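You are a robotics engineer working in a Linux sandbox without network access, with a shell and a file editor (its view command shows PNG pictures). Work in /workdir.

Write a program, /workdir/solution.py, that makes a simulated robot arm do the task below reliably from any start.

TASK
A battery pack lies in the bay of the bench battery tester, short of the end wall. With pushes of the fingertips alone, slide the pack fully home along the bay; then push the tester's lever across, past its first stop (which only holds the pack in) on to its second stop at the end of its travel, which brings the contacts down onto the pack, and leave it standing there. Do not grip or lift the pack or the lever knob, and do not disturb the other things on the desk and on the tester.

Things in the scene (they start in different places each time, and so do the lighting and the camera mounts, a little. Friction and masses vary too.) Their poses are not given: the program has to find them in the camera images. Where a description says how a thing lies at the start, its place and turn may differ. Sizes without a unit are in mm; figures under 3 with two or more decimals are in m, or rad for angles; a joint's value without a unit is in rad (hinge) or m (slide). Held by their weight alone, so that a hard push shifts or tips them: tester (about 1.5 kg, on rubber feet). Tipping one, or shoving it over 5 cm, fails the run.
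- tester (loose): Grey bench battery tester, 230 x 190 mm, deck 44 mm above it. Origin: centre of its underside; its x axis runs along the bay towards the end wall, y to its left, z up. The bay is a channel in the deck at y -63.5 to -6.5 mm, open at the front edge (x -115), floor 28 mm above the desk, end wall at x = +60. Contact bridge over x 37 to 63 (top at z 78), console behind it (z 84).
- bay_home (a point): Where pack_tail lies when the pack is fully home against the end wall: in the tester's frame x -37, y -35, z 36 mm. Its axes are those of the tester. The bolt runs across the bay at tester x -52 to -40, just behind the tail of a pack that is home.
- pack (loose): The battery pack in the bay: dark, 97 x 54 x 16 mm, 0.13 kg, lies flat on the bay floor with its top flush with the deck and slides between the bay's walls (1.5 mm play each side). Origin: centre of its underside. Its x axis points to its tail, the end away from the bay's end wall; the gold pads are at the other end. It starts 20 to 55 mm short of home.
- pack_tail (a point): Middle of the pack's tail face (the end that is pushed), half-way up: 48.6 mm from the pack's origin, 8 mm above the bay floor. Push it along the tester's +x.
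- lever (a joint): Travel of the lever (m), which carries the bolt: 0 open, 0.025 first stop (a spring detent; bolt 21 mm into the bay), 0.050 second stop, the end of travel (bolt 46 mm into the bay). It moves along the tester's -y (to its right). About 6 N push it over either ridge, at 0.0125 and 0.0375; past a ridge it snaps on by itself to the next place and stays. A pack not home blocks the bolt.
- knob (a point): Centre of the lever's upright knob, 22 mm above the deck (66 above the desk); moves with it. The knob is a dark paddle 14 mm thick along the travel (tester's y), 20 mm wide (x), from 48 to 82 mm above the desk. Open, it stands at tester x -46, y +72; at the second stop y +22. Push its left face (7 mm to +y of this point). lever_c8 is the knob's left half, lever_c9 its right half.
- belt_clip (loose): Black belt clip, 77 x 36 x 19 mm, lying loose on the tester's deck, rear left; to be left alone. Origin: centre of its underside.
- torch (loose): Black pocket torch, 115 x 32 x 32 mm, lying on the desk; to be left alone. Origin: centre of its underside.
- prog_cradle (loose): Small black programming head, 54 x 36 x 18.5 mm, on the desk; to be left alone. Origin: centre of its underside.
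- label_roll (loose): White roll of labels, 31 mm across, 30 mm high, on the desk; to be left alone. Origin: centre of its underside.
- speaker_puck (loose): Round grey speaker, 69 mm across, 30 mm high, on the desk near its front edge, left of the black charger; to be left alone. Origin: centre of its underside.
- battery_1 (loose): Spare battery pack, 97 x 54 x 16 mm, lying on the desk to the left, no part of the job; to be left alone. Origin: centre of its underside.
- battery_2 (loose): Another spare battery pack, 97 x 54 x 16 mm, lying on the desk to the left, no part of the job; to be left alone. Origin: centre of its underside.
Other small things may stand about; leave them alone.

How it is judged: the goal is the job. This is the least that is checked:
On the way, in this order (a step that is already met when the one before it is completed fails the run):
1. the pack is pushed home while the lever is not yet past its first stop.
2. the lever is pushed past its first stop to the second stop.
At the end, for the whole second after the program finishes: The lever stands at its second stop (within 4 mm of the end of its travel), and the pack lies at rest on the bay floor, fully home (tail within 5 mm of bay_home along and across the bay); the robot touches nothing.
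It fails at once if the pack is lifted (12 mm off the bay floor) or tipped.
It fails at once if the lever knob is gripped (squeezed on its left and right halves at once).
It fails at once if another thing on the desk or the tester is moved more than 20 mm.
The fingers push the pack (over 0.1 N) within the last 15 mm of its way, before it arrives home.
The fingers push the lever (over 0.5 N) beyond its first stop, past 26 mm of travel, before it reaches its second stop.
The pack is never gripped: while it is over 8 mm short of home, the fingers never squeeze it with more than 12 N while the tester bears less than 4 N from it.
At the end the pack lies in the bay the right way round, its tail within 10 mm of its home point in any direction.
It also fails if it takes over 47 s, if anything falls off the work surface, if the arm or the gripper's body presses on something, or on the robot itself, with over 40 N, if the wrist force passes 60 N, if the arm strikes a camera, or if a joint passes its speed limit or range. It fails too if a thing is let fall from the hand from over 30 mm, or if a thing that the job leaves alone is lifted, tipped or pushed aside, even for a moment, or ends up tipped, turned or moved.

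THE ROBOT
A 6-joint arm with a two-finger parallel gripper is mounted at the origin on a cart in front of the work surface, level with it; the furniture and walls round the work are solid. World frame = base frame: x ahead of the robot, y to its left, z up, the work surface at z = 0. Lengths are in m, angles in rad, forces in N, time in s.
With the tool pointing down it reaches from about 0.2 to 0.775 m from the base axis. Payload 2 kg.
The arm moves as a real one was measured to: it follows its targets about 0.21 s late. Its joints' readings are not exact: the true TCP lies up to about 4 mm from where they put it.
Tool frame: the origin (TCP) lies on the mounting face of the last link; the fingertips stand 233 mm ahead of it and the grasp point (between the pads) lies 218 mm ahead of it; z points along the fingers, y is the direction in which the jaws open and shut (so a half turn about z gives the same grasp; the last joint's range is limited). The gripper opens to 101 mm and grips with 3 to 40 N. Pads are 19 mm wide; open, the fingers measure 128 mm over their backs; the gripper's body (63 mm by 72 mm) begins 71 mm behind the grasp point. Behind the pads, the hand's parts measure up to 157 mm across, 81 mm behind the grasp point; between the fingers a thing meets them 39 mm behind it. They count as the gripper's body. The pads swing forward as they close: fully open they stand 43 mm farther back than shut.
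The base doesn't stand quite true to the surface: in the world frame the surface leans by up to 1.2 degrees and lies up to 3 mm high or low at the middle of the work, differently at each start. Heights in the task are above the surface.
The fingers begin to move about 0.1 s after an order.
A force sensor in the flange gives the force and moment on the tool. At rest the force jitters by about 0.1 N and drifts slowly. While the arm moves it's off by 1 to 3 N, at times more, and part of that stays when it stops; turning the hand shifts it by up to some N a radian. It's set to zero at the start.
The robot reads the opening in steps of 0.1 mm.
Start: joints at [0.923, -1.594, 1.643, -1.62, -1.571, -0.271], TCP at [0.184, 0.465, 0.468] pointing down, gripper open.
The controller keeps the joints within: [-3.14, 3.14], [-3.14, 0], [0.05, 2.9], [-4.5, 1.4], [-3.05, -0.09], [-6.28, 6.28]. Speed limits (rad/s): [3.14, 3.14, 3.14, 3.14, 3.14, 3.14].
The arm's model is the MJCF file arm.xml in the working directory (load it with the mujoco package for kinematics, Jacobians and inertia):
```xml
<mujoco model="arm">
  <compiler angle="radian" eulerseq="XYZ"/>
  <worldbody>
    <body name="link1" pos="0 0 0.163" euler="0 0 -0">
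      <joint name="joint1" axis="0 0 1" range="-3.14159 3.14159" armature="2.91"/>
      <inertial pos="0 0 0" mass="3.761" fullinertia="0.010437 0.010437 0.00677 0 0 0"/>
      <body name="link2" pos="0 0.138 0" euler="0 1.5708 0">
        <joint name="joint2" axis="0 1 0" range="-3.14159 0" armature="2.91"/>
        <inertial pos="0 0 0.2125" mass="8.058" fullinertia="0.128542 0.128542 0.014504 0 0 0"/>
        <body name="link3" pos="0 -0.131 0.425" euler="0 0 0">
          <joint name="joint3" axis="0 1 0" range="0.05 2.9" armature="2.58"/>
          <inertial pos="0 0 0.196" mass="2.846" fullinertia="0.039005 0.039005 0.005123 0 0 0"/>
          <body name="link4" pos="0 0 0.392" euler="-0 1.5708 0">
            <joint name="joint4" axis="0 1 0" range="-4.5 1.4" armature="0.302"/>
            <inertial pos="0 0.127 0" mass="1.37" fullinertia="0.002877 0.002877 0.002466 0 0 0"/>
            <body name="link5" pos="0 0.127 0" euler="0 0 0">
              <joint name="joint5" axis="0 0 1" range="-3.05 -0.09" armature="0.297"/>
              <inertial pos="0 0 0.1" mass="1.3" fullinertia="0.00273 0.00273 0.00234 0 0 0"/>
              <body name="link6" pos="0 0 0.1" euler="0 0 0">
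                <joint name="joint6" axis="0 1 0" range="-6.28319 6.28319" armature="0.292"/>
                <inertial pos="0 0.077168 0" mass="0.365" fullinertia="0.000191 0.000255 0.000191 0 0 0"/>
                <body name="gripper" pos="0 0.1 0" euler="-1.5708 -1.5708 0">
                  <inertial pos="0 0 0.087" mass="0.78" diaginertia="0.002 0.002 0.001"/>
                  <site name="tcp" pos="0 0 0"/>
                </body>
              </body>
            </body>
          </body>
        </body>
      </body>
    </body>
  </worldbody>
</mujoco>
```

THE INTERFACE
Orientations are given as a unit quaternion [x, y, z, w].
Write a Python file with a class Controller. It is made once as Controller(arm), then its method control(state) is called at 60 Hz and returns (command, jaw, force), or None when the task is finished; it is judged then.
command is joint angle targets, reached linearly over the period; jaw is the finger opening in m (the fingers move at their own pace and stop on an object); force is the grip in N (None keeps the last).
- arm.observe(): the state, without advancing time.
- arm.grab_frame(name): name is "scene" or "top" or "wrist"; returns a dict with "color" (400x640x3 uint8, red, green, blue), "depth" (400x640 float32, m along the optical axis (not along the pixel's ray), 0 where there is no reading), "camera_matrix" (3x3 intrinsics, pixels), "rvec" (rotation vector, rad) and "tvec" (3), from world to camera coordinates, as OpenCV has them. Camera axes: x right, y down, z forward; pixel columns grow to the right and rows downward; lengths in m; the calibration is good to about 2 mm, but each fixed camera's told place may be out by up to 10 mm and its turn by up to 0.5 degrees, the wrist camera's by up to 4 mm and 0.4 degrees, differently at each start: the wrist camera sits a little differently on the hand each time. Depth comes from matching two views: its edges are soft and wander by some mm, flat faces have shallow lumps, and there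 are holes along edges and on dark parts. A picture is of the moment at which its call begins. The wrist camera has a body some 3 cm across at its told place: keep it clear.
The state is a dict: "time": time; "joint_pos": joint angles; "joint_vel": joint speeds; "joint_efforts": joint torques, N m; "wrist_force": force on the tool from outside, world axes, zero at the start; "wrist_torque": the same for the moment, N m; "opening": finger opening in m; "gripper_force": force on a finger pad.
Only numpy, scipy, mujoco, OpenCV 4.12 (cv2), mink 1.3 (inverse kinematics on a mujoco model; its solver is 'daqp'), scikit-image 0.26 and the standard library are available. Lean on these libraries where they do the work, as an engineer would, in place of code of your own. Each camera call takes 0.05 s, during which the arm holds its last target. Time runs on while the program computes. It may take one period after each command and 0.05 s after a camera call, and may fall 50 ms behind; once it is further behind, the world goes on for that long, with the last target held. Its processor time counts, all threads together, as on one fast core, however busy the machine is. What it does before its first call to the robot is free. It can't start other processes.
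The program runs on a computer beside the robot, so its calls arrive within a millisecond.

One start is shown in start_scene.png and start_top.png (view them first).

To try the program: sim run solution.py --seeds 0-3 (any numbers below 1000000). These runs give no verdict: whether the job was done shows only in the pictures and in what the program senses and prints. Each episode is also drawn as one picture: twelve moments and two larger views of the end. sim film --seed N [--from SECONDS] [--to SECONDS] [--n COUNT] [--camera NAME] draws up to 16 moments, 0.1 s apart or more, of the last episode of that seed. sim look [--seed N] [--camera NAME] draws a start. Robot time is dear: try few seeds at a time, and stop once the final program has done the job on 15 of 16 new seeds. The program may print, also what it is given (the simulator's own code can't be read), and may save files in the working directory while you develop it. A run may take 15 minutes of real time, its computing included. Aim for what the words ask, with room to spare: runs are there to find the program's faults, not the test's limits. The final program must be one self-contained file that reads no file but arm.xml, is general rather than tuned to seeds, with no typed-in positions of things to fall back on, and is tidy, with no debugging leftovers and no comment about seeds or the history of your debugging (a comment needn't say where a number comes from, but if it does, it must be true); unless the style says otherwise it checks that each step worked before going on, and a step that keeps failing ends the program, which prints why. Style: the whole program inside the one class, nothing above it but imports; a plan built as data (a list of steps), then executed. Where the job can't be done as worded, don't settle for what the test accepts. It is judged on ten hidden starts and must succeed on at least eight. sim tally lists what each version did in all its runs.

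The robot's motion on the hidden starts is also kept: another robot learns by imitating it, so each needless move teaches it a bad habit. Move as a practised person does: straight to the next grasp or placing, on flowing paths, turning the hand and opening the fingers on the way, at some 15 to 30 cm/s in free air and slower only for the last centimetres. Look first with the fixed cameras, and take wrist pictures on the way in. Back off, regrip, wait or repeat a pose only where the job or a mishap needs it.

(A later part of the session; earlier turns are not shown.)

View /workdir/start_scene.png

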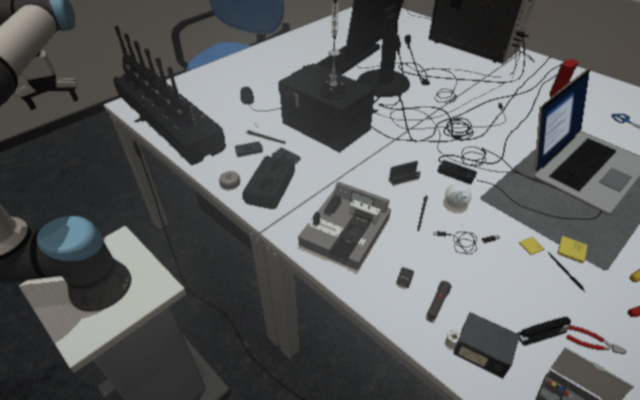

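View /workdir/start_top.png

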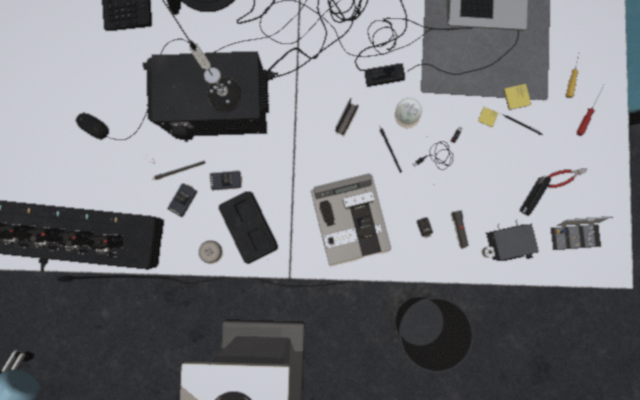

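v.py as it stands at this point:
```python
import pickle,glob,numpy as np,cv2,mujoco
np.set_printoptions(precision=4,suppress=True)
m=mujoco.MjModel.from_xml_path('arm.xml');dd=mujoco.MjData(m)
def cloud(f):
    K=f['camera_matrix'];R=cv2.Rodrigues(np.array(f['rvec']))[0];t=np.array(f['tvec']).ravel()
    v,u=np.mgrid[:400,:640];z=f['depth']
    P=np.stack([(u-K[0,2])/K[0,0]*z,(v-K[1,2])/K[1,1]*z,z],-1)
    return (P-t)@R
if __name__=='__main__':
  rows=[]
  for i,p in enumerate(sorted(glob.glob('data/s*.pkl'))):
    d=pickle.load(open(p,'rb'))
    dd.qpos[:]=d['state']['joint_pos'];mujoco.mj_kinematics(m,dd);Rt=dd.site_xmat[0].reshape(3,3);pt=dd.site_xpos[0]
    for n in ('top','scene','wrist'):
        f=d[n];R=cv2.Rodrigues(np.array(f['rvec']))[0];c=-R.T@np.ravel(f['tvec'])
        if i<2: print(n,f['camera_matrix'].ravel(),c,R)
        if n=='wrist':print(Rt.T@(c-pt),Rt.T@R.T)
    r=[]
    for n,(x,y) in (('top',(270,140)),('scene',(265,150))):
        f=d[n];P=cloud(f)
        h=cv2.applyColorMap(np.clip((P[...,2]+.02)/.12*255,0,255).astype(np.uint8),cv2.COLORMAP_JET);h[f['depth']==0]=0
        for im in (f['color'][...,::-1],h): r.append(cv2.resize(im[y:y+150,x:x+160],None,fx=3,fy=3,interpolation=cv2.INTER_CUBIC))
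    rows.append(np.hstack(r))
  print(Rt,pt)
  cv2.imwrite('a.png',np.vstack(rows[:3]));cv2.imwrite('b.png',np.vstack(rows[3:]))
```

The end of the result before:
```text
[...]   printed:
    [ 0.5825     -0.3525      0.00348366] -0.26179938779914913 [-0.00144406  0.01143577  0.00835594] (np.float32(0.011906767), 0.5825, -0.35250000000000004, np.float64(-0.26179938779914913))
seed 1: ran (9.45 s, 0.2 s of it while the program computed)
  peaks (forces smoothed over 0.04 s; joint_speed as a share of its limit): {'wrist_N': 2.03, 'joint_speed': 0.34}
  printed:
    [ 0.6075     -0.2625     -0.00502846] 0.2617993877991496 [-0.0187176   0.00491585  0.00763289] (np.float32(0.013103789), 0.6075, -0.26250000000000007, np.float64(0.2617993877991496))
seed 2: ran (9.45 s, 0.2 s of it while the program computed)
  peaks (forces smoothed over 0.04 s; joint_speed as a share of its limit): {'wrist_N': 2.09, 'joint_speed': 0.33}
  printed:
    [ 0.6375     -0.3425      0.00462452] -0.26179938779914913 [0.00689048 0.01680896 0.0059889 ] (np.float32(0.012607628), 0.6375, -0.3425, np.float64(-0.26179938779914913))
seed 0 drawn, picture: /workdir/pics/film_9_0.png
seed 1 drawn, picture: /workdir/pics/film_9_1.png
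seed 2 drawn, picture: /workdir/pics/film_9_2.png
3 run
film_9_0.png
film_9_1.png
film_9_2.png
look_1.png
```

```bash
cd /workdir; cat > v2.py <<'E'
from v import *
ps=sorted(glob.glob('data/w*.pkl'))
for j,p in enumerate(ps):
    log,fr,T=pickle.load(open(p,'rb'));ims=[]
    for n,st,f in fr:
        if n!='wrist':continue
        P=cloud(f);h=cv2.applyColorMap(np.clip((P[...,2]+.02)/.14*255,0,255).astype(np.uint8),cv2.COLORMAP_JET);h[f['depth']==0]=0
        ims.append(np.vstack([f['color'][...,::-1],h]))
    cv2.imwrite(f'w{j}.png',np.vstack([np.hstack(ims[:3]),np.hstack(ims[3:])]))
E
python v2.py
```

View /workdir/w0.png

View /workdir/pics/film_9_0.png

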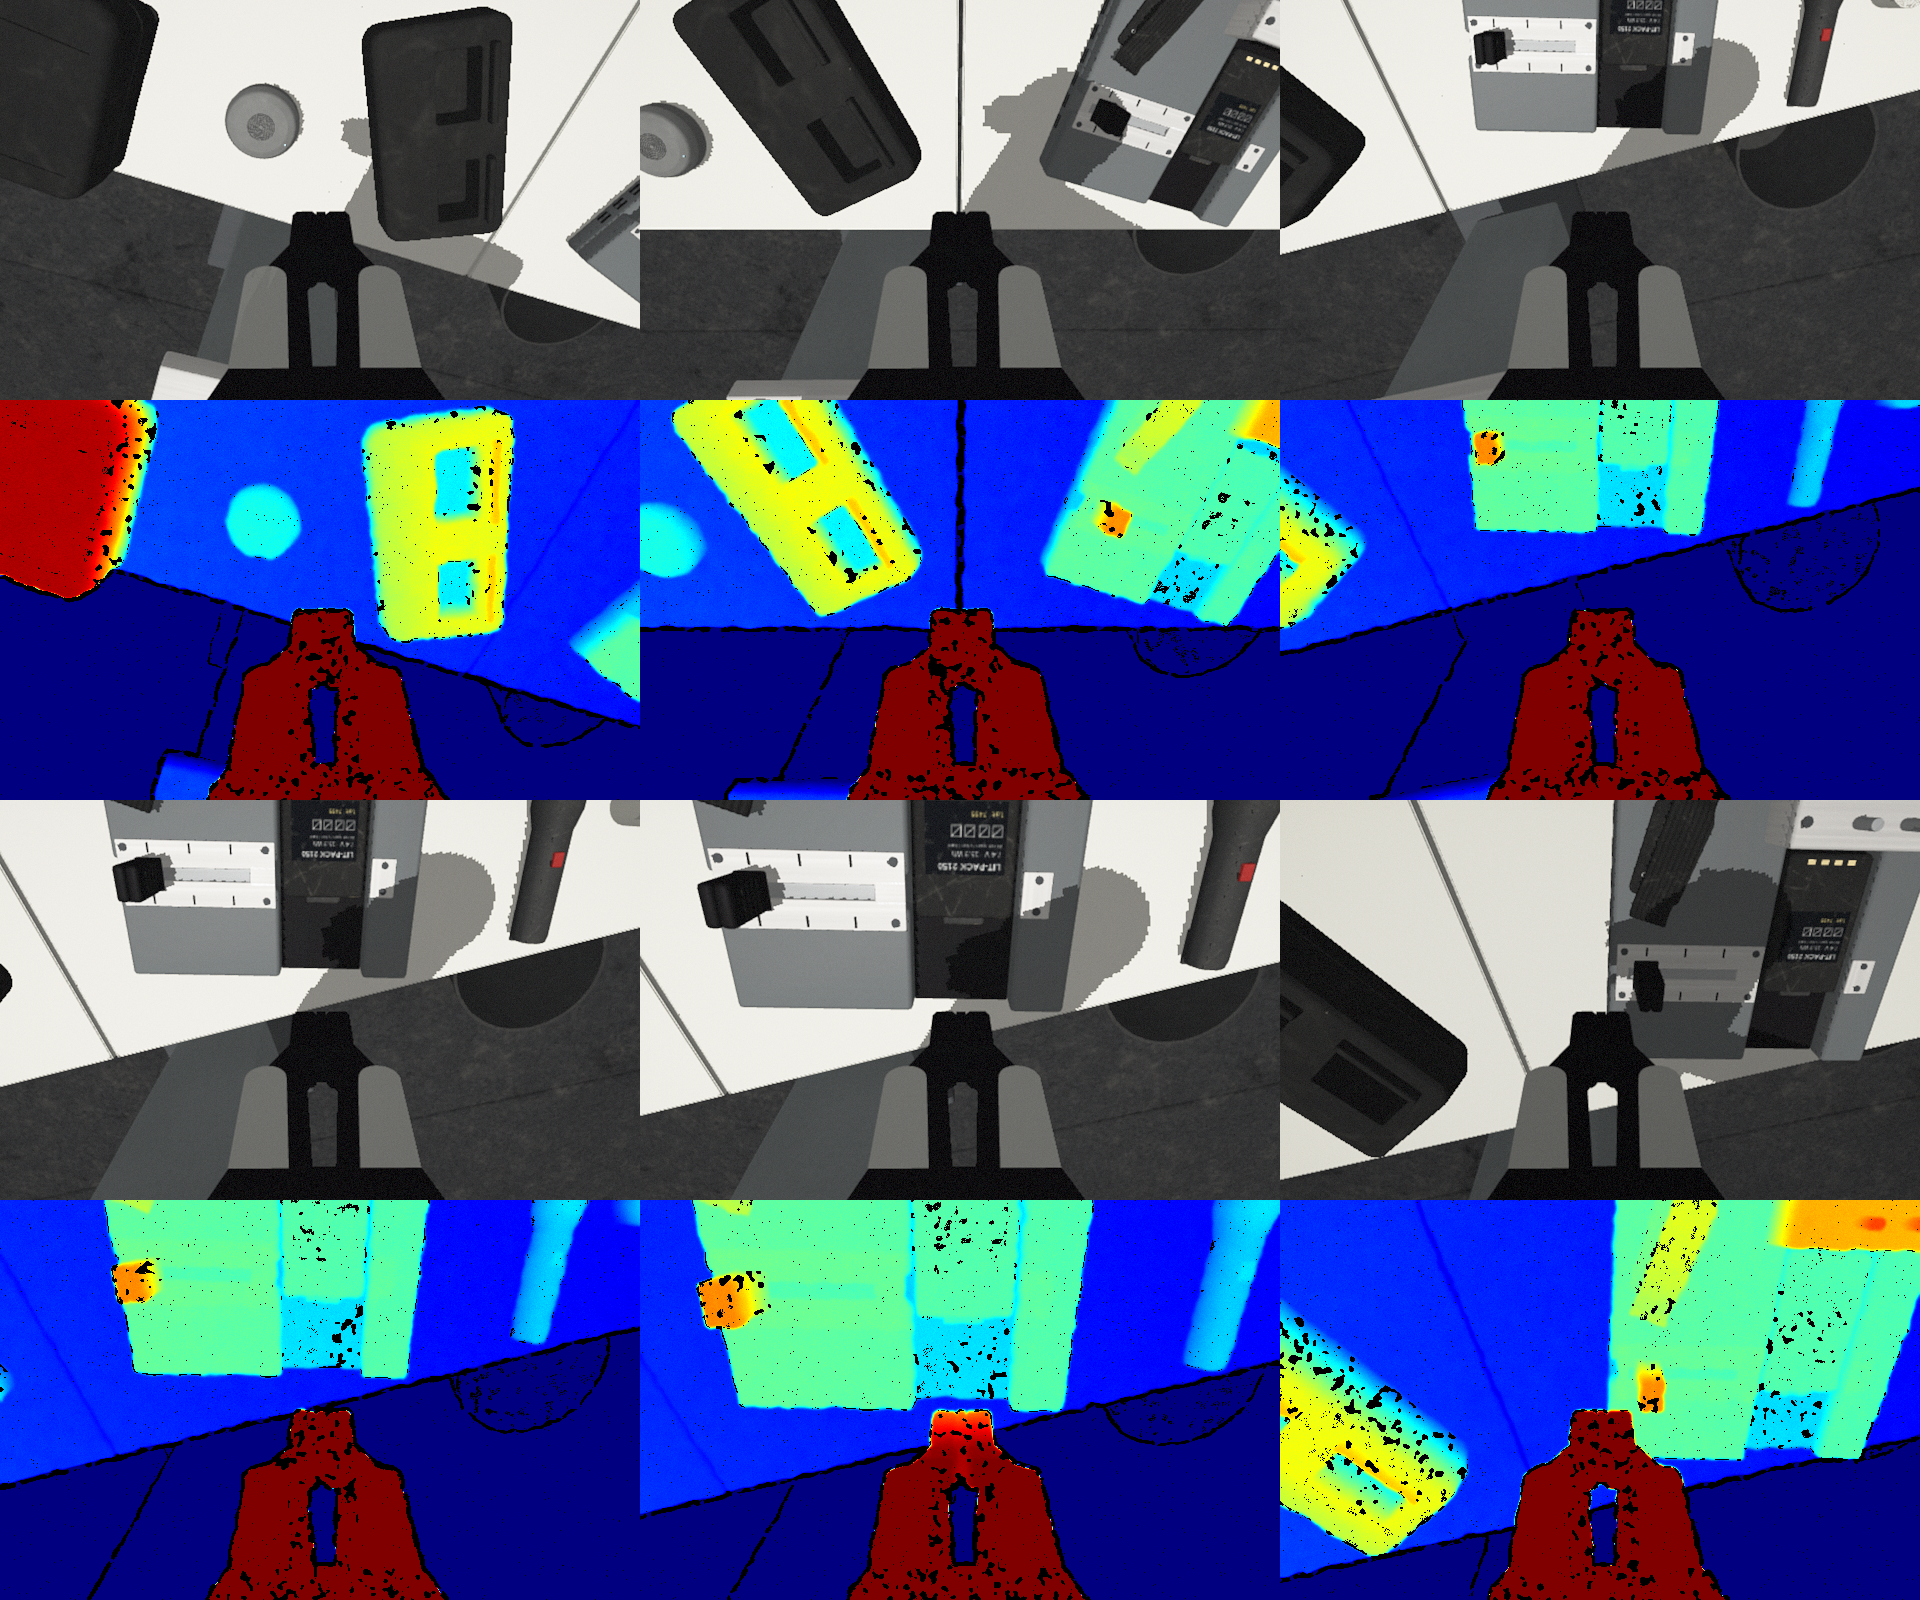

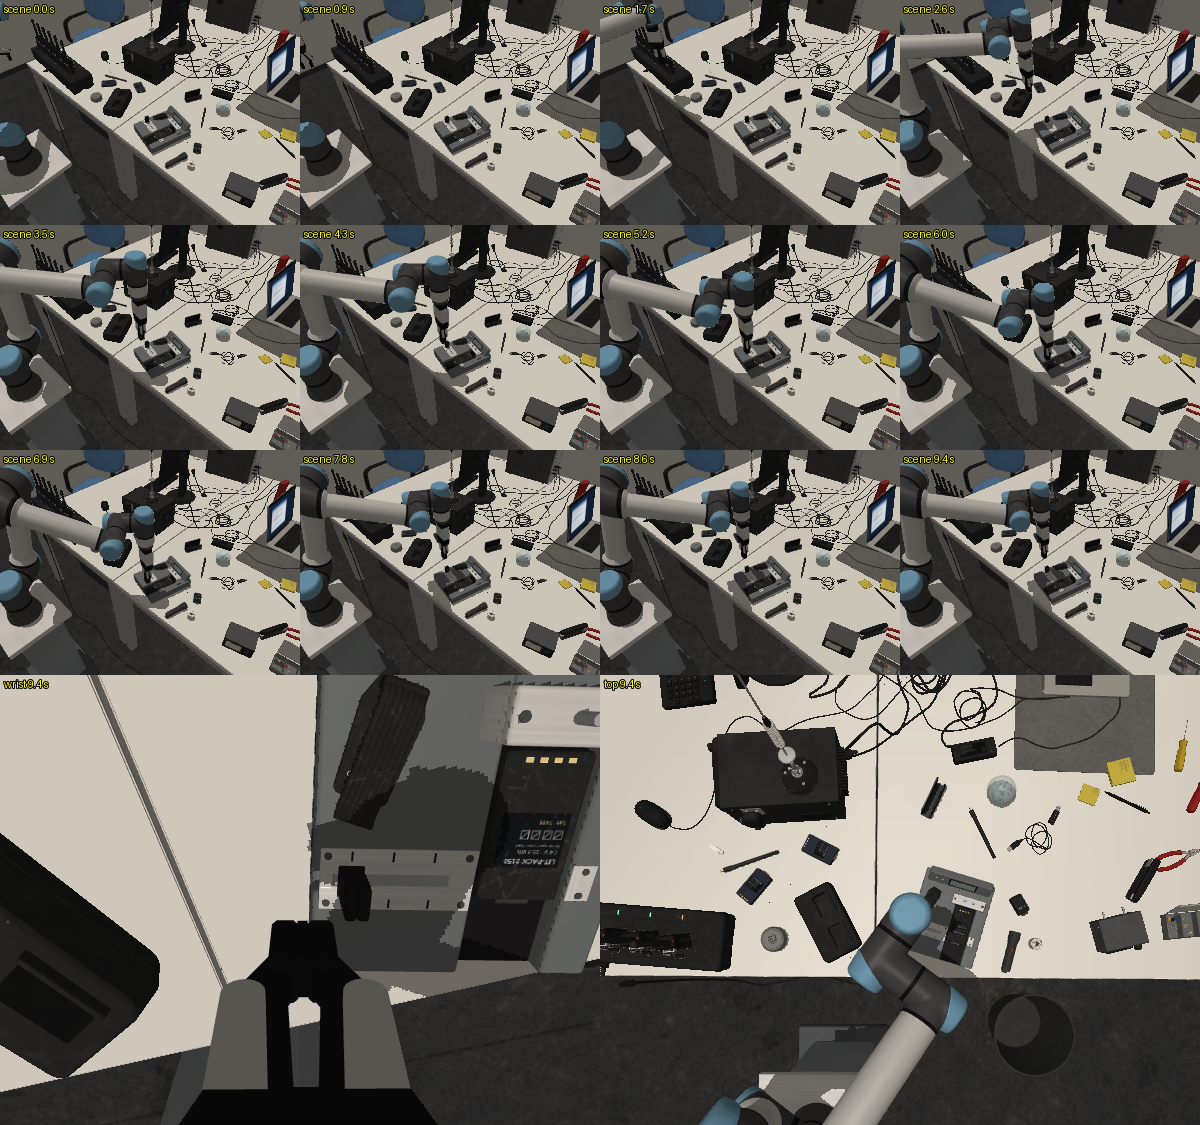

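```bash
cd /workdir; cat > v3.py <<'E'
from v import *
def fk(q):
    dd.qpos[:]=q;mujoco.mj_kinematics(m,dd);return dd.site_xpos[0].copy(),dd.site_xmat[0].reshape(3,3).copy()
if __name__=='__main__':
  ps=sorted(glob.glob('data/w*.pkl'));rows=[]
  for j,p in enumerate(ps):
    log,fr,T=pickle.load(open(p,'rb'));A=[];print('---')
    for n,st,f in fr:
        if n!='wrist':continue
        pt,Rt=fk(st['joint_pos']);R=cv2.Rodrigues(np.array(f['rvec']))[0];c=-R.T@np.ravel(f['tvec'])
        P=(cloud(f)[f['depth']>0]-pt)@Rt;P=P[(P[:,2]<.245)&(abs(P[:,1])<.06)&(abs(P[:,0])<.04)];A.append(P)
        k=(P[:,2]>.21)&(P[:,2]<.225)
        col=P[(abs(P[:,1])<.008)]
        print(round(st['time'],2),st['opening'],Rt.T@(c-pt),'x',np.median(P[k,0]).round(4),'y',np.percentile(P[k,1],[1,99]),'z',np.percentile(col[col[:,2]>.2,2],[98,99.5]))
    P=np.vstack(A);im=np.zeros((600,900,3),np.uint8)
    for ax,off in ((1,250),(0,700)):
        u=(P[:,ax]*4000+off).astype(int);v=((P[:,2]-.11)*4000).astype(int);k=(v>=0)&(v<600)&(u>=0)&(u<900);im[v[k],u[k]]=255
    for z in np.arange(.113,.25,.01): cv2.line(im,(0,int((z-.11)*4000)),(900,int((z-.11)*4000)),(0,0,255 if abs(z-.233)<1e-4 else 90))
    for u in list(range(10,500,40))+list(range(580,900,40)): cv2.line(im,(u,0),(u,600),(0,255 if u in(250,700) else 90,0))
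    rows.append(im)
  cv2.imwrite('a.png',np.vstack(rows))
  t=np.array([s['time'] for s,c in log]);q=np.array([s['joint_pos'] for s,c in log]);c=np.array([c for s,c in log]);F=np.array([s['wrist_force'] for s,c in log])
  for i in range(0,len(t),8): print(round(t[i],3),(fk(c[i])[0]*1000).round(1),(fk(q[i])[0]*1000).round(1),F[i].round(2),log[i][0]['opening'])
  from scipy.optimize import least_squares
  tt=np.arange(t[0],t[-1],.002)
  from scipy.signal import lfilter
  def sim(p,j):
    u=np.interp(tt-p[0],t+1/60,c[:,j])-c[0,j]
    for tau in p[1:]:
        a=np.exp(-.002/abs(tau));u=lfilter([1-a],[1,-a],u)
    return np.interp(t,tt,u)+c[0,j]-q[:,j]
  for j in (0,1,2,3,5):
    r=least_squares(sim,[.1,.07,.03],args=(j,));print(j,r.x,abs(r.fun).max())
E
python v3.py
```

View /workdir/a.png

View /workdir/w1.png

```text
---
2.08 -0.0 [ 0.0988 -0.0002  0.0601] x 0.0083 y [-0.0158  0.033 ] z [0.2326 0.2375]
2.55 -0.0 [ 0.0988 -0.0002  0.0601] x 0.0085 y [-0.0174  0.0282] z [0.2301 0.2368]
3.75 -0.0 [ 0.0988 -0.0002  0.0601] x 0.0082 y [-0.0123  0.0282] z [0.2306 0.2378]
5.05 -0.0 [ 0.0988 -0.0002  0.0601] x 0.0083 y [-0.0157  0.0238] z [0.2332 0.2397]
6.35 -0.0 [ 0.0988 -0.0002  0.0601] x 0.0084 y [-0.02    0.0278] z [0.2346 0.241 ]
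8.05 -0.0 [ 0.0988 -0.0002  0.0601] x 0.0085 y [-0.0174  0.0324] z [0.2362 0.2411]
---
2.08 -0.0 [ 0.0988 -0.0002  0.0601] x 0.0086 y [-0.028   0.0149] z [0.2329 0.2383]
2.55 -0.0 [ 0.0988 -0.0002  0.0601] x 0.0088 y [-0.017  0.021] z [0.2342 0.2411]
3.75 -0.0 [ 0.0988 -0.0002  0.0601] x 0.0087 y [-0.0255  0.0151] z [0.232  0.2391]
5.05 -0.0 [ 0.0988 -0.0002  0.0601] x 0.0086 y [-0.0203  0.0223] z [0.2339 0.2417]
6.35 -0.0 [ 0.0988 -0.0002  0.0601] x 0.0088 y [-0.0193  0.0168] z [0.2345 0.2413]
8.05 -0.0 [ 0.0988 -0.0002  0.0601] x 0.0087 y [-0.0195  0.0263] z [0.233  0.2392]
---
2.08 -0.0 [ 0.0988 -0.0002  0.0601] x 0.0073 y [-0.0212  0.0264] z [0.2319 0.2405]
2.55 -0.0 [ 0.0988 -0.0002  0.0601] x 0.0072 y [-0.0218  0.0188] z [0.2316 0.2394]
3.75 -0.0 [ 0.0988 -0.0002  0.0601] x 0.0072 y [-0.0176  0.017 ] z [0.2329 0.2394]
5.05 -0.0 [ 0.0988 -0.0002  0.0601] x 0.0072 y [-0.0301  0.0287] z [0.2311 0.2366]
6.35 -0.0 [ 0.0988 -0.0002  0.0601] x 0.0071 y [-0.0208  0.023 ] z [0.2312 0.2372]
8.05 -0.0 [ 0.0988 -0.0002  0.0601] x 0.0072 y [-0.0255  0.0216] z [0.2337 0.2395]
0.0 [184.  464.9 468.5] [184.  464.9 468.5] [0. 0. 0.] 0.10079999999999999
0.383 [184.9 464.7 468.5] [184.  464.9 468.5] [-0.37 -0.07  0.29] 0.09925999999999999
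0.517 [190.2 463.3 468.4] [184.6 464.8 468.5] [-0.38 -0.31 -0.25] 0.08847999999999999
0.65 [202.4 459.8 468.1] [187.8 463.9 468.4] [-0.75  0.49  0.01] 0.07196
0.783 [223.1 453.1 467.8] [196.3 461.6 468.3] [-1.09 -0.6   0.35] 0.05039999999999999
0.917 [253.  441.7 467.1] [212.1 456.8 468. ] [-0.84 -1.08 -0.17] 0.030239999999999996
1.05 [291.4 423.7 466.3] [236.5 448.3 467.5] [-0.68 -0.39  0.18] 0.0133
1.183 [336.7 397.1 465.1] [269.5 434.5 466.8] [-2.35 -1.06 -0.93] 0.00014
1.317 [386.3 360.  463.7] [310.4 413.3 465.9] [-1.92 -1.8  -0.7 ] -0.0
1.45 [436.6 311.5 461.8] [357.1 383.  464.6] [-0.75  0.74 -1.96] -0.0
1.583 [483.6 251.8 459.7] [406.6 342.  463. ] [-1.06  2.17 -0.14] -0.0
1.717 [523.5 182.5 457.3] [455.4 289.7 461. ] [-0.25 -1.14 -2.05] -0.0
1.85 [553.4 106.7 454.6] [499.6 226.9 458.8] [-0.15  0.11 -0.98] -0.0
1.983 [571.7  28.3 451.9] [535.6 155.6 456.3] [-2.63  0.6  -0.84] -0.0
2.167 [578.8 -48.2 449.1] [567.7  51.2 452.6] [-1.3  -2.48  0.29] -0.0
2.3 [ 576.3 -118.7  446.4] [576.7 -10.8 450.4] [ 0.28 -0.48 -0.01] -0.0
2.433 [ 567.  -180.1  443.9] [578.9 -75.8 448. ] [-2.74 -0.85  0.41] -0.0
2.617 [ 554.4 -230.4  441.8] [ 570.5 -161.6  444.6] [-2.38 -1.88  0.32] -0.0
2.75 [ 541.5 -268.7  440.1] [ 561.  -206.2  442.7] [-2.24  0.25 -1.51] -0.0
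2.883 [ 530.8 -295.4  438.8] [ 550.  -244.5  441.1] [-3.84 -0.34 -0.44] -0.0
3.017 [ 523.6 -311.5  438.1] [ 538.6 -276.2  439.7] [-2.41 -2.01 -0.27] -0.0
3.15 [ 520.  -319.1  437.7] [ 529.4 -298.6  438.6] [-1.78 -1.82  0.73] -0.0
3.283 [ 519.  -321.1  437.6] [ 523.4 -311.8  438. ] [-2.41 -1.51 -0.55] -0.0
3.417 [ 519.  -321.1  437.6] [ 520.5 -318.   437.7] [-2.47 -1.23 -0.15] -0.0
3.55 [ 519.  -321.1  437.6] [ 519.4 -320.2  437.7] [-2.35 -1.31  0.26] -0.0
3.683 [ 519.  -321.1  437.6] [ 519.1 -320.8  437.6] [-2.76 -1.59  0.5 ] -0.0
3.917 [ 519.1 -321.4  437. ] [ 519.  -321.1  437.6] [-2.94 -1.07  0.2 ] -0.0
4.05 [ 519.9 -324.9  428.8] [ 519.  -321.3  437.2] [-2.08 -1.39  0.55] -0.0
4.183 [ 521.2 -332.2  410.8] [ 519.5 -323.3  432.5] [-4.13 -0.56  1.4 ] -0.0
4.317 [ 522.1 -340.3  389.4] [ 520.6 -328.5  420. ] [-2.61 -0.64  1.12] -0.0
4.45 [ 522.2 -345.9  373.4] [ 521.7 -335.7  401.8] [-2.66 -0.22  0.34] -0.0
4.583 [ 522.2 -347.8  367.8] [ 522.2 -342.1  384.3] [-2.96 -1.13  0.19] -0.0
4.717 [ 522.2 -347.8  367.6] [ 522.2 -345.8  373.5] [-2.07 -1.75  0.62] -0.0
4.85 [ 522.2 -347.8  367.6] [ 522.2 -347.2  369.4] [-2.36 -0.95 -0.19] -0.0
4.983 [ 522.2 -347.8  367.6] [ 522.2 -347.7  368.1] [-2.74 -1.39 -0.4 ] -0.0
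5.217 [ 522.2 -347.9  367.1] [ 522.2 -347.8  367.7] [-3.18 -1.1   0.18] -0.0
5.35 [ 522.4 -348.1  361.2] [ 522.2 -347.8  367.3] [-2.84 -0.93  0.74] -0.0
5.483 [ 522.6 -348.3  348.3] [ 522.3 -348.   363.9] [-3.23 -0.44  0.56] -0.0
5.617 [ 522.6 -348.3  333. ] [ 522.6 -348.2  354.9] [-2.95 -1.33  1.13] -0.0
5.75 [ 522.3 -348.   321.7] [ 522.7 -348.3  341.9] [-2.41 -1.91  0.32] -0.0
5.883 [ 522.2 -347.8  317.7] [ 522.5 -348.2  329.5] [-2.2  -2.37  0.08] -0.0
6.017 [ 522.2 -347.8  317.6] [ 522.3 -348.   321.8] [-2.96 -1.11 -0.09] -0.0
6.15 [ 522.2 -347.8  317.6] [ 522.2 -347.9  318.9] [-2.73 -0.74  0.27] -0.0
6.283 [ 522.2 -347.8  317.6] [ 522.2 -347.9  318. ] [-2.65 -1.31  0.18] -0.0
6.517 [ 522.5 -347.5  317.7] [ 522.2 -347.8  317.6] [-2.96 -1.46  0.31] -0.0
6.65 [ 527.  -343.6  319.4] [ 522.5 -347.6  317.7] [-2.81 -1.82 -0.17] -0.0
6.783 [ 538.6 -332.7  323.6] [ 525.  -345.3  318.6] [-2.8  -2.06 -0.53] -0.0
6.917 [ 556.2 -314.9  330.4] [ 532.9 -338.1  321.5] [-3.45 -2.19  0.87] -0.0
7.05 [ 576.5 -292.1  338.5] [ 546.8 -324.7  326.7] [-3.32 -1.36 -0.24] -0.0
7.183 [ 595.1 -268.6  346.5] [ 564.8 -305.6  333.8] [-2.89 -1.96  0.25] -0.0
7.317 [ 608.9 -249.2  352.8] [ 583.5 -283.6  341.5] [-4.75 -2.04 -0.42] -0.0
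7.45 [ 616.6 -237.6  356.5] [ 599.4 -262.7  348.5] [-2.53 -1.87 -0.03] -0.0
7.583 [ 618.9 -234.1  357.6] [ 610.4 -247.   353.6] [-1.94 -1.38  0.96] -0.0
7.717 [ 618.9 -234.   357.6] [ 616.  -238.5  356.2] [-2.56 -1.32 -0.77] -0.0
7.85 [ 618.9 -234.   357.6] [ 618.1 -235.3  357.2] [-3.31 -1.6  -0.25] -0.0
7.983 [ 618.9 -234.   357.6] [ 618.7 -234.4  357.5] [-2.88 -1.6  -0.11] -0.0
0 [0.043  0.1202 0.0421] 0.003205211597750668
1 [0.0496 0.1122 0.0426] 0.0005823709688170808
2 [0.045  0.1125 0.0469] 0.0006886052854784275
3 [0.035  0.1076 0.0614] 0.00011613103731367147
5 [0.0393 0.1133 0.0518] 0.0006700376077976022
```

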